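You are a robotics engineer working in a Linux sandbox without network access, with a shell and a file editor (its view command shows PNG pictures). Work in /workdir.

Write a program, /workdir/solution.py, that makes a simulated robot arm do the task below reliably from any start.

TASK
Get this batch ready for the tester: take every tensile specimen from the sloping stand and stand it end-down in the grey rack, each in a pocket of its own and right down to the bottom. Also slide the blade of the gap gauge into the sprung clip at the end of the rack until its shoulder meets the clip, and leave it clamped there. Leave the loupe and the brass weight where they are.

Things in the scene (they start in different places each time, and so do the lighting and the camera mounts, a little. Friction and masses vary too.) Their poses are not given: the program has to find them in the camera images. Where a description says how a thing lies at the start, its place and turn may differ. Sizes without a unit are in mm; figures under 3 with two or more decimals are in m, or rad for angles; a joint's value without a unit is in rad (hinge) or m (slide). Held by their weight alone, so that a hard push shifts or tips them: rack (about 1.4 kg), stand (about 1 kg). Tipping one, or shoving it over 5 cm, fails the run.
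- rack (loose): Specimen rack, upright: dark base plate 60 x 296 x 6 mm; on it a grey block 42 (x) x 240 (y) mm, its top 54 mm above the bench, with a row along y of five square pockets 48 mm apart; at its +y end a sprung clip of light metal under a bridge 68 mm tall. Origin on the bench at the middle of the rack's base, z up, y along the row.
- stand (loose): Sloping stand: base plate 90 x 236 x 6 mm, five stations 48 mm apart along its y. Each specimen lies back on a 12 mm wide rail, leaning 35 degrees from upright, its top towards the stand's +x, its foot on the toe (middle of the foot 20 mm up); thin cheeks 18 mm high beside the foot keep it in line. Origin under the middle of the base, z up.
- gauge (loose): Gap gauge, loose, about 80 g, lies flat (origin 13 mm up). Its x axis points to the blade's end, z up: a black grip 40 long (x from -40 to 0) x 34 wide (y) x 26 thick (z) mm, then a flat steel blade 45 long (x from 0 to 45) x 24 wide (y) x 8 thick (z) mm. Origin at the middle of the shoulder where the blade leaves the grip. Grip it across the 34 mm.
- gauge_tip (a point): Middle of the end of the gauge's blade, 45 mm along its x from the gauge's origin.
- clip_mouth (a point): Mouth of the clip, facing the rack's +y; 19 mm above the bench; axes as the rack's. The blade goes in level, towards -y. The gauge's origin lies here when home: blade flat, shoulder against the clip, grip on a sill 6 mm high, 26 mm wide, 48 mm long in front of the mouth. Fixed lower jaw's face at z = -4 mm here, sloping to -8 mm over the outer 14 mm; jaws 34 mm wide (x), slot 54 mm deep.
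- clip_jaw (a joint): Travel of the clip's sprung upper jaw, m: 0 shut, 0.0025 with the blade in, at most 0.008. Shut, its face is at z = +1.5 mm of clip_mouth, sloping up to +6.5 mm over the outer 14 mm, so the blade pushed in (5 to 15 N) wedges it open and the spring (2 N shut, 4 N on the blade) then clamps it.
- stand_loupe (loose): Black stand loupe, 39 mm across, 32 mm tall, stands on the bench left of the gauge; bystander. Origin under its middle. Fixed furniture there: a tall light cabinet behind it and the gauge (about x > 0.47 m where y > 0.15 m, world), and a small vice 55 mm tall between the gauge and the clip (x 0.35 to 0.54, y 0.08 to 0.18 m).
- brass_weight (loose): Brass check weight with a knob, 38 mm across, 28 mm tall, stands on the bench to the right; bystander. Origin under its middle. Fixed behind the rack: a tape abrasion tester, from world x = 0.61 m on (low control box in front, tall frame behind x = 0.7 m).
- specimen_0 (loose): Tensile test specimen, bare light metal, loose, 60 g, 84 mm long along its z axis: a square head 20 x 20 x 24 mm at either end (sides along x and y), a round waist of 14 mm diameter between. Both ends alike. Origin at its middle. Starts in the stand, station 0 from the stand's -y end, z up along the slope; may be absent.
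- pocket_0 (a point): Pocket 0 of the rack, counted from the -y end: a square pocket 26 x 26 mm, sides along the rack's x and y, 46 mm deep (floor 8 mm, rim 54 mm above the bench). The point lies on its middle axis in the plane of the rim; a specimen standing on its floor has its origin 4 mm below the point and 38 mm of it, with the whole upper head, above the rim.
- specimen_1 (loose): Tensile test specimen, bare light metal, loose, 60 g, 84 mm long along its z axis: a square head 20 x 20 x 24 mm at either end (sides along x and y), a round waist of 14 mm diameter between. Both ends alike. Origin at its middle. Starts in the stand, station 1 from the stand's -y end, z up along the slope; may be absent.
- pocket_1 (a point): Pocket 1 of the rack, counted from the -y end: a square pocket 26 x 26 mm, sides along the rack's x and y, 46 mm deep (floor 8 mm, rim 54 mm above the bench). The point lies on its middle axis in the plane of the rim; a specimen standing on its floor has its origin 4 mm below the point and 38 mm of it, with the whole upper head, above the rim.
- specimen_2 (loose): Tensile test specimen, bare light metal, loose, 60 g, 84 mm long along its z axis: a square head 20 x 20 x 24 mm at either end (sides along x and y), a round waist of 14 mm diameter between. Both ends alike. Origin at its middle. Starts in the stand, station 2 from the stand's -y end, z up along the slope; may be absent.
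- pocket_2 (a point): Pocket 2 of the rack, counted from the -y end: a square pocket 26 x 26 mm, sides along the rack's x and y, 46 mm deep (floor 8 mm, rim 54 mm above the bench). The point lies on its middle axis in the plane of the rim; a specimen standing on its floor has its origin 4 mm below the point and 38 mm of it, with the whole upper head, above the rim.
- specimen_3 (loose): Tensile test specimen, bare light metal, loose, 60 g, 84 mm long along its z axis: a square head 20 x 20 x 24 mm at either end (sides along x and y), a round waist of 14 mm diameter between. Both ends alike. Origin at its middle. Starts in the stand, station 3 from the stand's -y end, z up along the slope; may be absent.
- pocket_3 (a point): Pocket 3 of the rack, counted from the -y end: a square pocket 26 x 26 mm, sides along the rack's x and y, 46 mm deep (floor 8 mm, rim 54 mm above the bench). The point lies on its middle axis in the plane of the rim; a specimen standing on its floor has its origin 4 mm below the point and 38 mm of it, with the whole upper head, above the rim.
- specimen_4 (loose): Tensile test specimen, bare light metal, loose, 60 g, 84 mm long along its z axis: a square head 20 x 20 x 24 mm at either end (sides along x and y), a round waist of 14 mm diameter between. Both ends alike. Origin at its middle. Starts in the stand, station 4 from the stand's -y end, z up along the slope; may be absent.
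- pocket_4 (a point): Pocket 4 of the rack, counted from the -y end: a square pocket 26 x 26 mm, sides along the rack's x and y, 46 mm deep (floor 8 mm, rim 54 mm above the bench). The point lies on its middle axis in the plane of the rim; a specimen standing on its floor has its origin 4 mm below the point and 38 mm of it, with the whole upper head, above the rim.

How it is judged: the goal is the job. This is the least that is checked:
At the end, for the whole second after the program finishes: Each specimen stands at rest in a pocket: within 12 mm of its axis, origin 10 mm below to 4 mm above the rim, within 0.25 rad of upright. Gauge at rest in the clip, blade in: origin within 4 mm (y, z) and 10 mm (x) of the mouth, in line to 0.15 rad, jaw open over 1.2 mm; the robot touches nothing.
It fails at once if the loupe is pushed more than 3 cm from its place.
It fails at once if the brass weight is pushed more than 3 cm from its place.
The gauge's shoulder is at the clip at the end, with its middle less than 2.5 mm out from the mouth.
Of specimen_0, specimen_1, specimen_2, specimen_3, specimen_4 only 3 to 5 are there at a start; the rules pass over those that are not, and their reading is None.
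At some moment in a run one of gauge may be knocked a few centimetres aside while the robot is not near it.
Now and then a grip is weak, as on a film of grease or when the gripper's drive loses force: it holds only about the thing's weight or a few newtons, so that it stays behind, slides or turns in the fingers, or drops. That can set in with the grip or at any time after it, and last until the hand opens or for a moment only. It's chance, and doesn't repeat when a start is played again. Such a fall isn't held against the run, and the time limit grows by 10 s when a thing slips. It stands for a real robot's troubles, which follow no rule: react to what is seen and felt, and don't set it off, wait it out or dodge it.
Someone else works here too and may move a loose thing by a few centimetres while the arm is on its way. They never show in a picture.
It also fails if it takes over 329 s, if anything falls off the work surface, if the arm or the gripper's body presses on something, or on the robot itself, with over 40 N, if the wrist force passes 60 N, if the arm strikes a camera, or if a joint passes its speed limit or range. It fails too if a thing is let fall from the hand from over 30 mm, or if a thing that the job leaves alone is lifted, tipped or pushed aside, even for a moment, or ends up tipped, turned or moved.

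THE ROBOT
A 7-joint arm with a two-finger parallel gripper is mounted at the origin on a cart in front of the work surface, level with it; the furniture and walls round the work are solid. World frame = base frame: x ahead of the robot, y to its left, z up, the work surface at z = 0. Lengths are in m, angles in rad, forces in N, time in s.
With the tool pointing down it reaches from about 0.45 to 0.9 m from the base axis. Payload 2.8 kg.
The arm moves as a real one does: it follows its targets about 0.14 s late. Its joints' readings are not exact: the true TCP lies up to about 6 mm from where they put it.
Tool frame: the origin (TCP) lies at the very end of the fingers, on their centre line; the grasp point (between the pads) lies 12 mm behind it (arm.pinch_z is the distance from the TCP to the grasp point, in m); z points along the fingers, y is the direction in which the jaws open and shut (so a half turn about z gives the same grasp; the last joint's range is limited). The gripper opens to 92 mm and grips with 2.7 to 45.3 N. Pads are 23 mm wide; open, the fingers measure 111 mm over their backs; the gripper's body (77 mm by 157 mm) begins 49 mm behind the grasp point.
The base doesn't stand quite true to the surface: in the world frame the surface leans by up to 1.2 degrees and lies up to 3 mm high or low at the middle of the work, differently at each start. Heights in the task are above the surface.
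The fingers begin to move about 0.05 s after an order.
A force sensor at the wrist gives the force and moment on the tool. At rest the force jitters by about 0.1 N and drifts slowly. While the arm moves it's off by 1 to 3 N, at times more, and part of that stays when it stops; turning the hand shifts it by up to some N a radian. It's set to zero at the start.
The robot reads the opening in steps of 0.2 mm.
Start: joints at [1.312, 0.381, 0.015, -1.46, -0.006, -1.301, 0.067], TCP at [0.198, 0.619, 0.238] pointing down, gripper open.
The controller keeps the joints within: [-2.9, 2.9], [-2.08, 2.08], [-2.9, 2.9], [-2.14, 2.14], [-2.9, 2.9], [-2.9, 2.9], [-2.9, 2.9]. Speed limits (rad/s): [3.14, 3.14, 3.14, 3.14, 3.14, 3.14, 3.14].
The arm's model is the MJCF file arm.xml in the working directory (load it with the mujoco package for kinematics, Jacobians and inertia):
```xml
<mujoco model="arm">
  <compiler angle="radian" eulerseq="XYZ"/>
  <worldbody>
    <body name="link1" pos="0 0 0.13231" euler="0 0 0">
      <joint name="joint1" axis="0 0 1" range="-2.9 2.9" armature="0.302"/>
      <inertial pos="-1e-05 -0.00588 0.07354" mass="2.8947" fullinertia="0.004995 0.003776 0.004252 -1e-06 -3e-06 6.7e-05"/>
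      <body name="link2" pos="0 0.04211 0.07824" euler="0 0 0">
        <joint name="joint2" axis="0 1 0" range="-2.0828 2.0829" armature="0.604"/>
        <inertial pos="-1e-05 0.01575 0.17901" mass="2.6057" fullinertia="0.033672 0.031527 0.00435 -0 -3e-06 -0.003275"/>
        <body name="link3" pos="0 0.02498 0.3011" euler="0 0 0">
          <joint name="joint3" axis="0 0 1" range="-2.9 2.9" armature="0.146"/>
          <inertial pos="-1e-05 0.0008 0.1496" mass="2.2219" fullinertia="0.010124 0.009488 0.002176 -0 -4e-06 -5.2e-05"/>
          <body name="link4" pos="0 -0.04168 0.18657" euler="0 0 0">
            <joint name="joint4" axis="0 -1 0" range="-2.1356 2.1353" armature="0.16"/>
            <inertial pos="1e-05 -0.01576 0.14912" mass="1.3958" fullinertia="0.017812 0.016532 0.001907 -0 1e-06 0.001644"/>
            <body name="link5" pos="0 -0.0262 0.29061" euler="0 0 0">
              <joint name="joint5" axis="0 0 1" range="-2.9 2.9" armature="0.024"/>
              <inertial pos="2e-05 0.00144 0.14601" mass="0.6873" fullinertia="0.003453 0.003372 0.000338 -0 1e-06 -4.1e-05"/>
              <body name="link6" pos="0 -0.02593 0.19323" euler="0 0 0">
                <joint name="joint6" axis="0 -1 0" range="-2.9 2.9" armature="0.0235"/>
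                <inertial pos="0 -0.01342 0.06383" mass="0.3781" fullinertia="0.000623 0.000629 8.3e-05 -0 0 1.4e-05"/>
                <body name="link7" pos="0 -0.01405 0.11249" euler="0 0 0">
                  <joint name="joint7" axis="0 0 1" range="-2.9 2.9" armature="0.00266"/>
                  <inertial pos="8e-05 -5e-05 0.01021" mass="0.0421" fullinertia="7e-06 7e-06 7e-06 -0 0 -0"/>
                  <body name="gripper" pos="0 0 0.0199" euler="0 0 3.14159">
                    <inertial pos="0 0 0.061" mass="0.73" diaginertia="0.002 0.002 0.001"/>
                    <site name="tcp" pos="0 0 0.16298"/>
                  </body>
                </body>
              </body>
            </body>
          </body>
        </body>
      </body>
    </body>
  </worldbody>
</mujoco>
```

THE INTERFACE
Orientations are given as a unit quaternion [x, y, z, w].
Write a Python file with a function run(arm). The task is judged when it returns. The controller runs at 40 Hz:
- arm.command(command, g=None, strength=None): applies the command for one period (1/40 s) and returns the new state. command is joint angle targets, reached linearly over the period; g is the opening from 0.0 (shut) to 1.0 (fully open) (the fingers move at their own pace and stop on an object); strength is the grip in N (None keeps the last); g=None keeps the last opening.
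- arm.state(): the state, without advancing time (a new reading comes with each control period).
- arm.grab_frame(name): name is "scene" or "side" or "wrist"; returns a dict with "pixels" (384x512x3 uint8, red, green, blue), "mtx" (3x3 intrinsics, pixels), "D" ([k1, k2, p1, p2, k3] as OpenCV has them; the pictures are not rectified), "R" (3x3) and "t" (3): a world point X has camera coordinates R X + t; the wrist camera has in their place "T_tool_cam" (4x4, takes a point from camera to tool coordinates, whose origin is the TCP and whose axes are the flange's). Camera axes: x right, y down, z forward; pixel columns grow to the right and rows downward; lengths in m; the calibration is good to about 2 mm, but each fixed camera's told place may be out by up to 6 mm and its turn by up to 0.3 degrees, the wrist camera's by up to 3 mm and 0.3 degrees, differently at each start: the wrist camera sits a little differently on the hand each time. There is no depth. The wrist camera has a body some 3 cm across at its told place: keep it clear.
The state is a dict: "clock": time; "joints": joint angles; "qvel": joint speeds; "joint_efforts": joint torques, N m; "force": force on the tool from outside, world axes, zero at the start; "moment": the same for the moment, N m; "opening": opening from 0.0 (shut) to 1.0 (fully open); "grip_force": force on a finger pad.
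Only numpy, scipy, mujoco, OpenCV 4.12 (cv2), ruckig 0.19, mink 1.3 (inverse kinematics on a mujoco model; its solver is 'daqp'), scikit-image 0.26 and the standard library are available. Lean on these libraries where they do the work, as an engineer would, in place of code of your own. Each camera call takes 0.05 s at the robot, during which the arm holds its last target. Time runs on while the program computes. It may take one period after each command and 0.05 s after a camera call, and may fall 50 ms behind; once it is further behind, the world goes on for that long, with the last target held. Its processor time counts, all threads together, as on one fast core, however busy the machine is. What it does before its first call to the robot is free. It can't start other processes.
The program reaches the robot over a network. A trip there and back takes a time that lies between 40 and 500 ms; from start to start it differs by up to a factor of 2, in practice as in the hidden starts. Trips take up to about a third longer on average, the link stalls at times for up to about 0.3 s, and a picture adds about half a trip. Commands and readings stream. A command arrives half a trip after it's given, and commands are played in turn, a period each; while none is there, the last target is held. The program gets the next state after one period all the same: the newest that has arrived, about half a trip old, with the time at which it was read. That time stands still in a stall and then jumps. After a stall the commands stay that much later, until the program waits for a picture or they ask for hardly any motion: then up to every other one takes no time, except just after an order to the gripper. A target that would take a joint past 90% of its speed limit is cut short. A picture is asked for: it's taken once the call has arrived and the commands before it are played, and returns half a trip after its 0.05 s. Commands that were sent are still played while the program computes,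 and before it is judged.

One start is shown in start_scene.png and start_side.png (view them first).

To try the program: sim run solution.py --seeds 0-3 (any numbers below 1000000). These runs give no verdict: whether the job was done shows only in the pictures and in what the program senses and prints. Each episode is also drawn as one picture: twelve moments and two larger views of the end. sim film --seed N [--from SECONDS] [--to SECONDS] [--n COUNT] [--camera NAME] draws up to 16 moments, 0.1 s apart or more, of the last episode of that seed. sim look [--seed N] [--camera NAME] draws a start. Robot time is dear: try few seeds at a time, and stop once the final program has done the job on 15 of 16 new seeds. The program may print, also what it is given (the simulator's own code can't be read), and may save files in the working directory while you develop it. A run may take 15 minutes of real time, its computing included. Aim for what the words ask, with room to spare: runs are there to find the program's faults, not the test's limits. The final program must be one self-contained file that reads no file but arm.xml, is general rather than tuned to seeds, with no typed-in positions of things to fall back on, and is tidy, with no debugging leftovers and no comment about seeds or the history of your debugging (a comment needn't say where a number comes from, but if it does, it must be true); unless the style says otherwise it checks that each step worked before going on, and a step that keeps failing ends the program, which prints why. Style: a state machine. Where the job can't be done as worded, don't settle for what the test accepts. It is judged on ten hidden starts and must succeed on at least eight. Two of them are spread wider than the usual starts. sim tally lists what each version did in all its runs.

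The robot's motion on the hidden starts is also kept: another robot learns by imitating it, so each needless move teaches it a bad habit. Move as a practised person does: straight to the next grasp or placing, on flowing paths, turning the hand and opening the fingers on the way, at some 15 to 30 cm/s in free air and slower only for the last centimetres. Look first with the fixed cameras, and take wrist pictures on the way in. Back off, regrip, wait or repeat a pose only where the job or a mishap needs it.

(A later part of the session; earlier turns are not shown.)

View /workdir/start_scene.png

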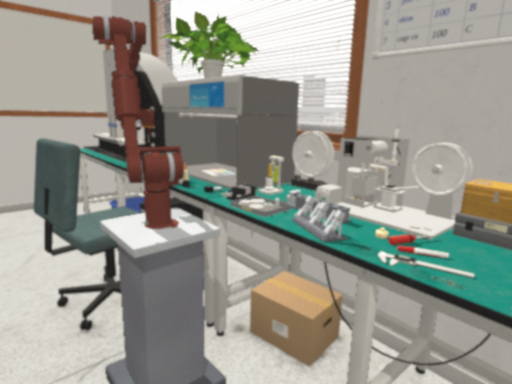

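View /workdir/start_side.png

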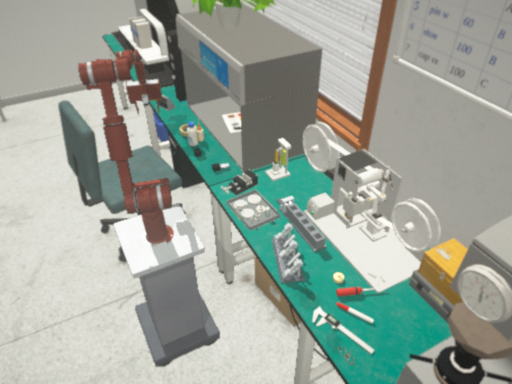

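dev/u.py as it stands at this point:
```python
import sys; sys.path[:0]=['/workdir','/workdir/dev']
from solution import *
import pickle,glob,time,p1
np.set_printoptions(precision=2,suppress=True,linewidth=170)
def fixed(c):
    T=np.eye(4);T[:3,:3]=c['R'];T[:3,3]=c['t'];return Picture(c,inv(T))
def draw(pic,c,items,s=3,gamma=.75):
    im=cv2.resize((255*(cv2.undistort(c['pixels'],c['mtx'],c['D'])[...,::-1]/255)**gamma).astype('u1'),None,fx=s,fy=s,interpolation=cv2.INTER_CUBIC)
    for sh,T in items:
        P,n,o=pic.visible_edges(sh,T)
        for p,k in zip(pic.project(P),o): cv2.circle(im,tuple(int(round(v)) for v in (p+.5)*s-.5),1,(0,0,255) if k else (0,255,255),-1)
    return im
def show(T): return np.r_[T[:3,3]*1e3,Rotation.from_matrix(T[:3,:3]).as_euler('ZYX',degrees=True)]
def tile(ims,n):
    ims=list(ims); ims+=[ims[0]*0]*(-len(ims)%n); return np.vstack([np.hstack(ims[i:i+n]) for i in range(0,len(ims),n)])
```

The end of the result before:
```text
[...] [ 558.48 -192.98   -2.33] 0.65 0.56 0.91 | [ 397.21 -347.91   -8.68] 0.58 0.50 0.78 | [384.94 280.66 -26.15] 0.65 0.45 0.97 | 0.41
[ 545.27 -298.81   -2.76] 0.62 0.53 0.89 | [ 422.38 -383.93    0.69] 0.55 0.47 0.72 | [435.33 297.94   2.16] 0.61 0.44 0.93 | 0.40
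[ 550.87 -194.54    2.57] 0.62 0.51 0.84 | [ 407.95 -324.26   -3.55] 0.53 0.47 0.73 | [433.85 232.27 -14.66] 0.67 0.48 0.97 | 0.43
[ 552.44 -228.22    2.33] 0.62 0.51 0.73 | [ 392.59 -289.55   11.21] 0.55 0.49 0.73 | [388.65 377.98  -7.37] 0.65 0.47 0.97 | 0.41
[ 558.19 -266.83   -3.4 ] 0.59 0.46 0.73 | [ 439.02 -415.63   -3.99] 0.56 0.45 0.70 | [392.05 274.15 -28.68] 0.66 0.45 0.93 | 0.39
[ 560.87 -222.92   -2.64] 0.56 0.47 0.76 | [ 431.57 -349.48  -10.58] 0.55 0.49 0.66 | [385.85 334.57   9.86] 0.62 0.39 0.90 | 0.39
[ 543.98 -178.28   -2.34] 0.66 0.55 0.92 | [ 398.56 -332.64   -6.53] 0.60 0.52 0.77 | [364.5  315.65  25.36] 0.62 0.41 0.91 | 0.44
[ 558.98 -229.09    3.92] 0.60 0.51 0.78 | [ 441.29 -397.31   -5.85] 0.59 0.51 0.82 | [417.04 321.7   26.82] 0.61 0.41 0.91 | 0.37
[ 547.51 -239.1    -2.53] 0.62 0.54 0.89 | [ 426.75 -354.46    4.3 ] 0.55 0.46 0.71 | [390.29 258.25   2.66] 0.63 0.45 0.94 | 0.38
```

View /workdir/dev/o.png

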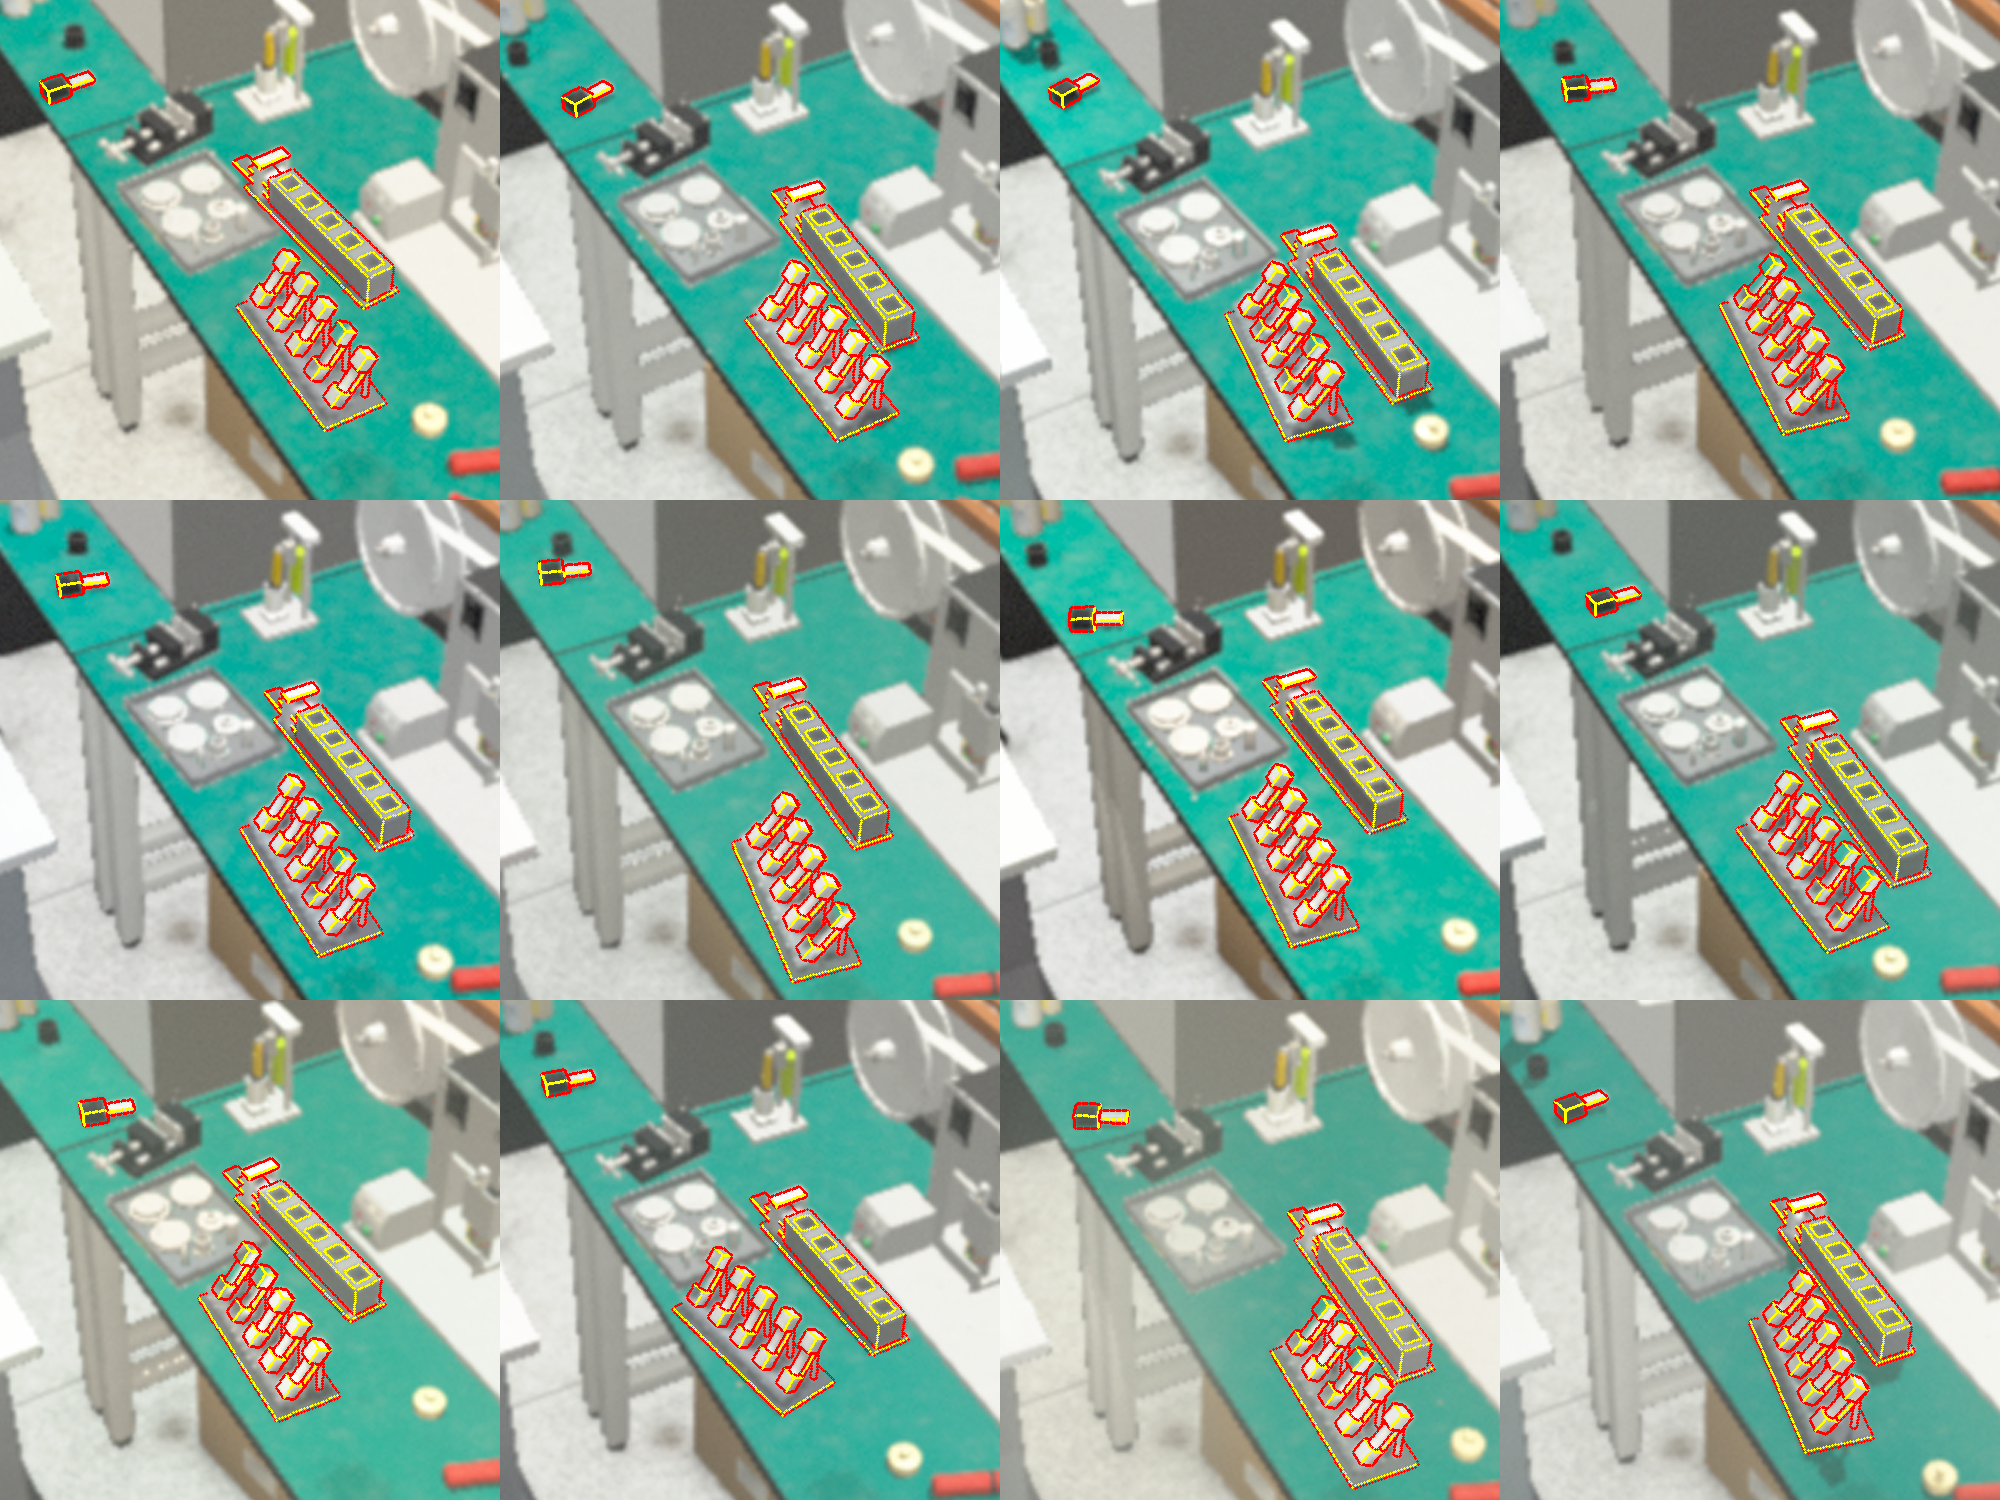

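```bash
cd /workdir; cat > dev/t2.py <<'E'
from u import *
from scipy.optimize import minimize
D=[pickle.load(open(f,'rb'))[0] for f in sorted(glob.glob('dev/d/p1*'))]
W=[[(s[1],s[2]) for s in (d[2],d[3],d[4],d[5],d[8],d[9])] for d in D]+[[(x[1]['wrist'],x[0])] for x in (pickle.load(open(f,'rb')) for f in sorted(glob.glob('dev/d/p0*')))]
SP=np.array([.002]*3+[.002]*3)
def fing(p,gap):
    xa,yi,yo,yr,px,pz0,pz1,py,xr=p
    one=(solid([(s*x,y,z) for s in(-1,1) for x,y,z in((xa,yi,0),(xa,yo,0),(xr,yi,-56),(xr,yr,-56))])+box((-px,px),(py,yi),(pz1,pz0))).at(pose((0,gap/2,0)))
    return one+one.at(pose(yaw=np.pi))
BL=HAND_BODY+box((-16,16),(-78,78),(-61,-52))
pics=[[(Picture(c,c['T_tool_cam'],BL),c,s['opening']*.092) for c,s in w] for w in W]
st={}
def ev(p,v=False):
    cost=[];out=[];ims=[]
    for i,w in enumerate(pics):
        for k,(pic,c,gap) in enumerate(w):
            C=c['T_tool_cam']; sh=fing(p,gap).at(inv(C))
            f=pic.refine(sh,st.get((i,k),C),SP,prior=C,reaches=(8,6,4,3,2,2) if (i,k) not in st else (2,2)); st.setdefault((i,k),f.pose)
            P,n,o=pic.visible_edges(sh,f.pose); off,con=pic.match(P,n,2); cost.append(np.mean(np.log1p((off/.5)**2)*con/(con+.1)))
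            e=show(C@inv(f.pose)); out.append(np.r_[show(C@inv(f.pose)@C)[:3]-show(C)[:3],e])
            if v: print(i,k,out[-1],'%.2f'%f.support); ims.append(draw(pic,c,[(sh,f.pose)],4)[860:1300,500:1900])
    if v: cv2.imwrite('dev/o.png',np.vstack([ims[i] for i in(0,5,8,20)]))
    m=np.mean([o for o,(i,k) in zip(out,st) if k==0],0)
    if v: print('mean',m)
    return np.mean(cost)+.01*np.sum(m[:3]**2)
p=np.array([10,3,6.5,11,10,-2,-39,0,10.]); best=ev(p)
for h in(1,.5,.25):
    for j in range(len(p)):
        for s in(h,-h):
            while True:
                q=p.copy();q[j]+=s;c=ev(q)
                if c<best: p,best=q,c
                else: break
    print(p,best); st.clear(); best=ev(p)
ev(p,True)
E
export OMP_NUM_THREADS=1; time python dev/t2.py
```

View /workdir/dev/o.png

```text
Traceback (most recent call last):
  File "/workdir/dev/t2.py", line 26, in <module>
    p=np.array([10,3,6.5,11,10,-2,-39,0,10.]); best=ev(p)
                                                    ~~^^^
  File "/workdir/dev/t2.py", line 19, in ev
    P,n,o=pic.visible_edges(sh,f.pose); off,con=pic.match(P,n,2); cost.append(np.mean(np.log1p((off/.5)**2)*con/(con+.1)))
                                                ~~~~~~~~~^^^^^^^
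  File "/workdir/solution.py", line 328, in match
    profile = cv2.remap(self.channels, where, None, cv2.INTER_LINEAR, borderMode=cv2.BORDER_REPLICATE)
cv2.error: OpenCV(4.12.0) /io/opencv/modules/imgproc/src/imgwarp.cpp:1703: error: (-215:Assertion failed) !_map1.empty() in function 'remap'


real	0m1.044s
user	0m0.867s
sys	0m0.151s
```

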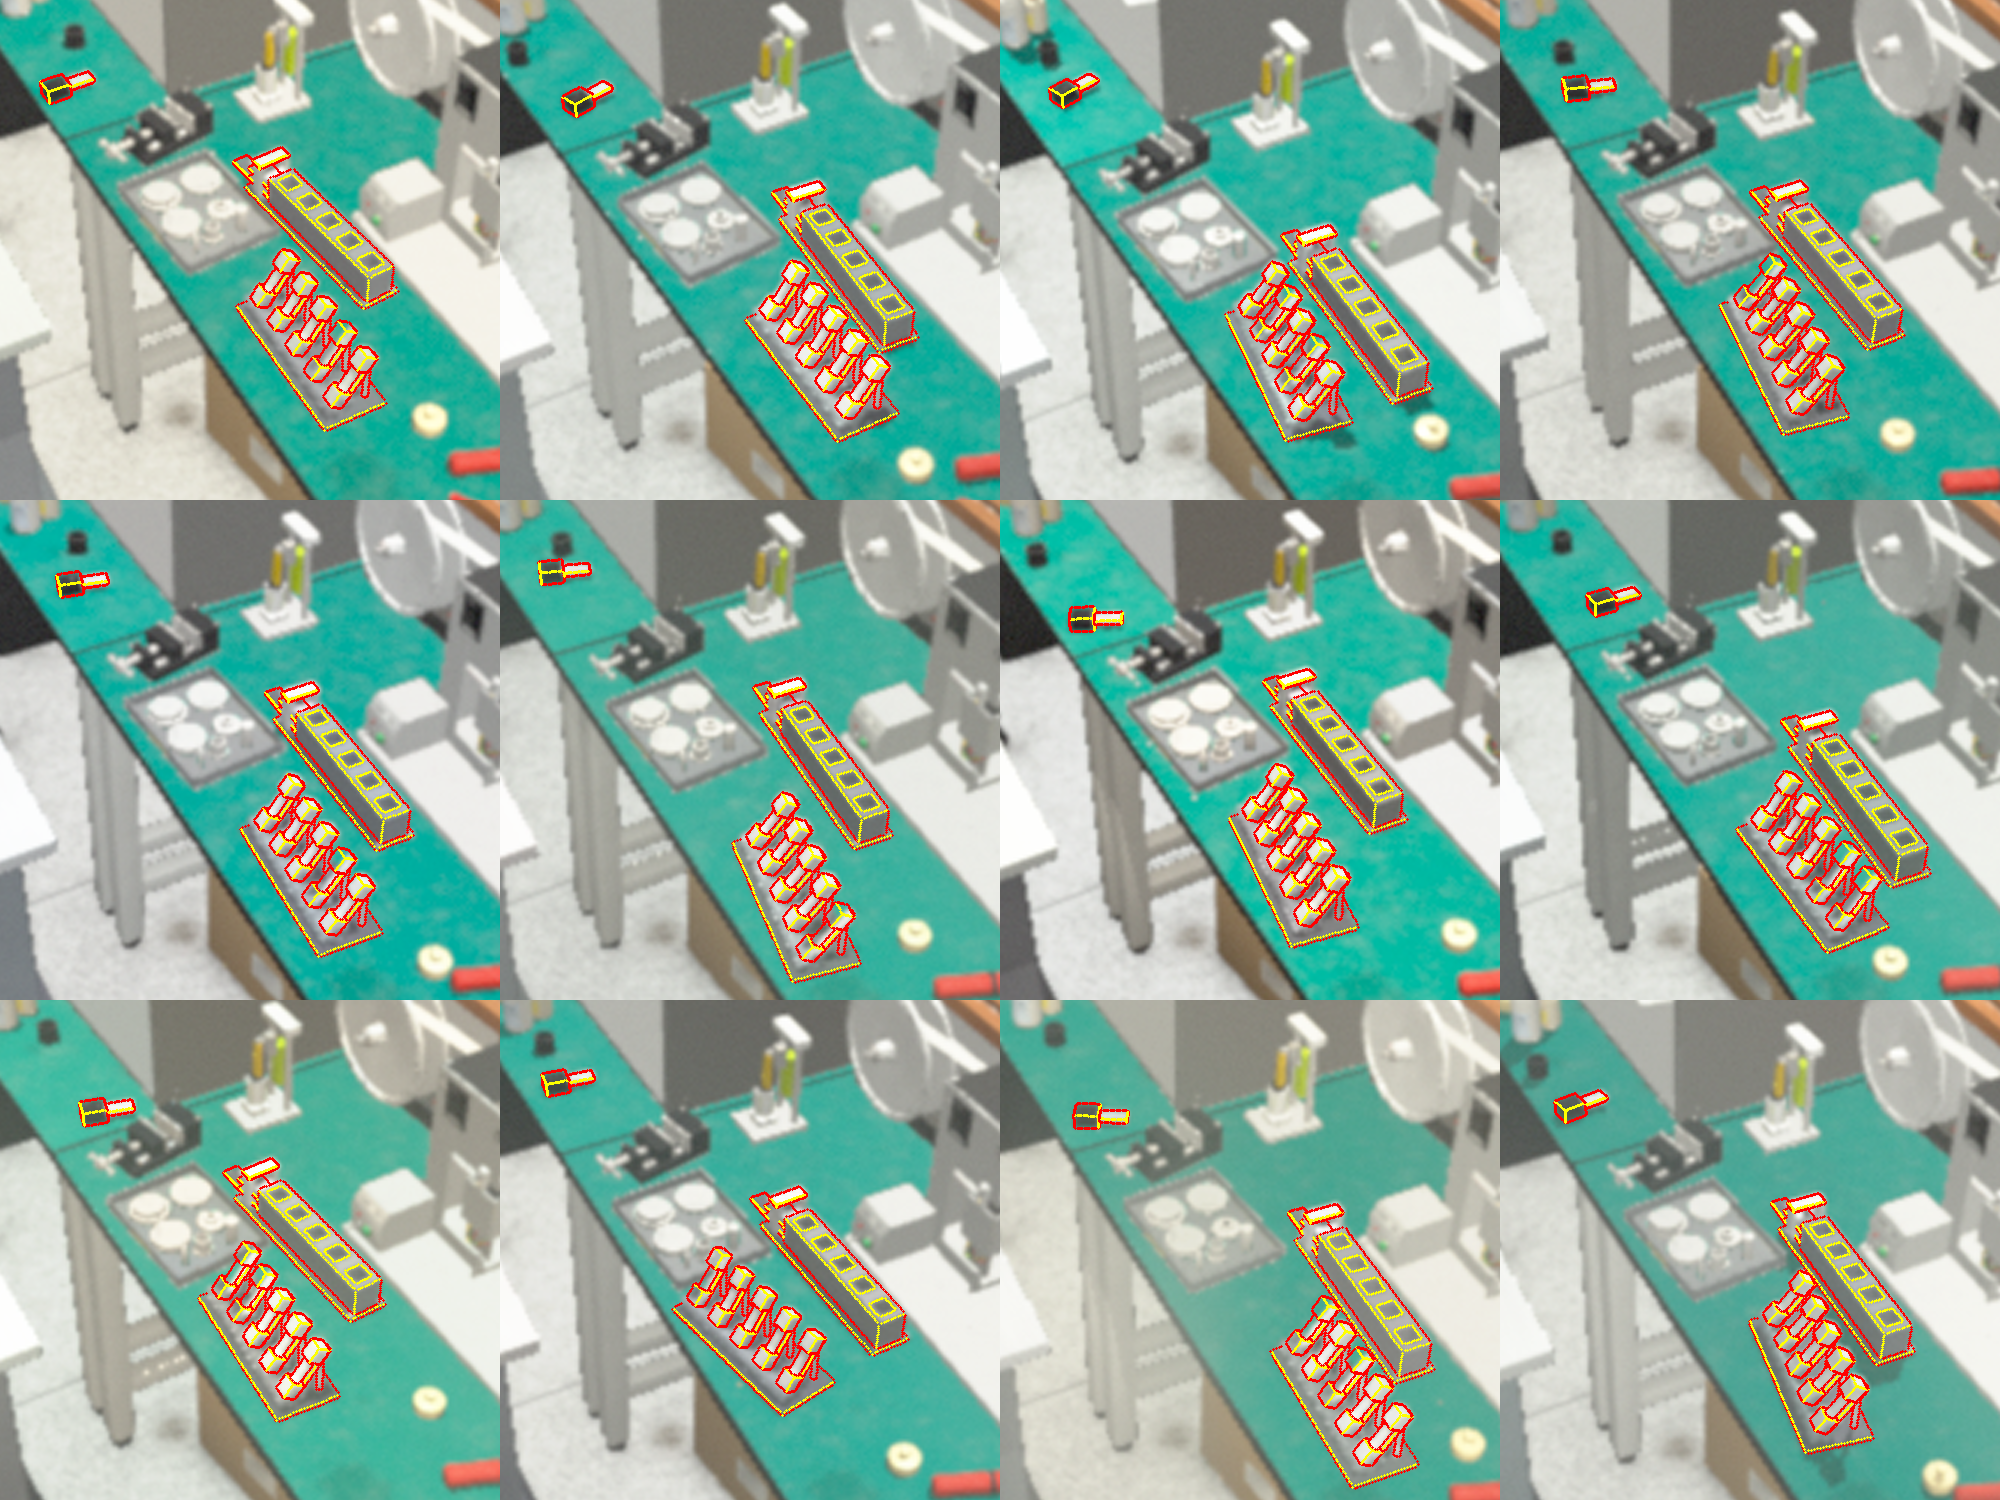

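```bash
cd /workdir; sed -i 's/^BL=.*/BL=box((-40,40),(-80,80),(-163,-102))+box((-14,14),(-80,80),(-102,-53))/' dev/t2.py; export OMP_NUM_THREADS=1; time python dev/t2.py
```

View /workdir/dev/o.png

```text
[ 10.    3.    7.5  11.   10.   -1.  -39.    0.   10. ] 0.39842224631527173
[  9.5   3.    7.5  11.   10.   -1.  -38.5  -0.5  10. ] 0.36417237054518653
[  9.5    3.     7.5   11.    10.    -1.   -38.5   -0.25  10.  ] 0.3553404318435559
0 0 [ 0.19  1.57  0.52  0.17  1.62  0.51  0.04  0.   -0.04] 0.87
0 1 [ 0.11  1.56  1.32  0.12  1.58  1.32 -0.    0.01 -0.01] 0.85
0 2 [ 0.35  1.52  0.46  0.36  1.6   0.45  0.01  0.   -0.04] 0.91
0 3 [ 0.57  1.51  0.24  0.58  1.56  0.23  0.01  0.   -0.03] 0.92
0 4 [ 1.6   1.23 -0.52  1.62  1.21 -0.51  0.    0.01  0.01] 0.76
0 5 [ 0.62  1.45  0.22  0.62  1.54  0.21  0.01  0.   -0.04] 0.91
1 0 [ 0.61 -1.39  0.62  0.61 -1.38  0.61  0.06  0.01 -0.03] 0.88
1 1 [ 0.6  -1.38  0.88  0.6  -1.38  0.88  0.05  0.01 -0.02] 0.83
1 2 [ 0.83 -1.54  0.32  0.84 -1.49  0.32  0.02  0.01 -0.03] 0.87
1 3 [ 1.07 -1.56  0.03  1.09 -1.55  0.04  0.02  0.01 -0.01] 0.93
1 4 [ 1.84 -1.79 -0.29  1.87 -1.83 -0.27  0.    0.01  0.01] 0.73
1 5 [ 1.08 -1.56  0.07  1.1  -1.57  0.08  0.02  0.01 -0.01] 0.90
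2 0 [ 1.32 -0.68 -0.19  1.33 -0.73 -0.18 -0.    0.01  0.02] 0.94
2 1 [ 1.32 -0.67 -0.21  1.33 -0.73 -0.19 -0.    0.    0.02] 0.91
2 2 [ 1.54 -0.86 -0.44  1.54 -0.85 -0.45  0.    0.   -0.  ] 0.96
2 3 [ 1.74 -0.89 -0.77  1.73 -0.93 -0.77  0.   -0.    0.01] 0.94
2 4 [ 2.4  -1.09  0.34  2.43 -1.17  0.36  0.01  0.01  0.03] 0.80
2 5 [ 1.83 -0.91 -1.09  1.81 -0.99 -1.08  0.01 -0.01  0.02] 0.93
3 0 [-1.13 -0.48  1.1  -1.17 -0.49  1.09  0.05 -0.01 -0.02] 0.81
4 0 [-0.88 -1.31  2.09 -0.91 -1.33  2.08  0.06 -0.   -0.02] 0.89
5 0 [-1.74 -0.5  -1.01 -1.78 -0.55 -1.02  0.02 -0.01  0.01] 0.91
6 0 [-1.02  0.33  1.65 -0.98  0.32  1.67 -0.05  0.01  0.03] 0.69
7 0 [-0.97  0.4   0.89 -0.99  0.41  0.87  0.05 -0.   -0.03] 0.85
8 0 [-0.17  0.78  1.01 -0.18  0.75  1.01 -0.01 -0.    0.01] 0.90
9 0 [-0.85 -1.55  0.89 -0.91 -1.6   0.87  0.04 -0.02  0.  ] 0.92
10 0 [ 0.74  1.39 -1.17  0.72  1.47 -1.19  0.03 -0.01 -0.04] 0.91
11 0 [ 1.37 -1.1  -0.66  1.38 -1.16 -0.64  0.01  0.01  0.02] 0.90
12 0 [-1.84 -0.14  1.9  -1.88 -0.14  1.88  0.04 -0.01 -0.02] 0.89
13 0 [ 0.39 -1.09  0.5   0.37 -1.09  0.49  0.04 -0.   -0.02] 0.88
14 0 [-0.8  -1.79  1.46 -0.84 -1.88  1.45  0.01 -0.02  0.03] 0.82
mean [-0.32 -0.37  0.64 -0.34 -0.38  0.63  0.03 -0.   -0.01]

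real	0m10.246s
user	0m9.847s
sys	0m0.384s
```

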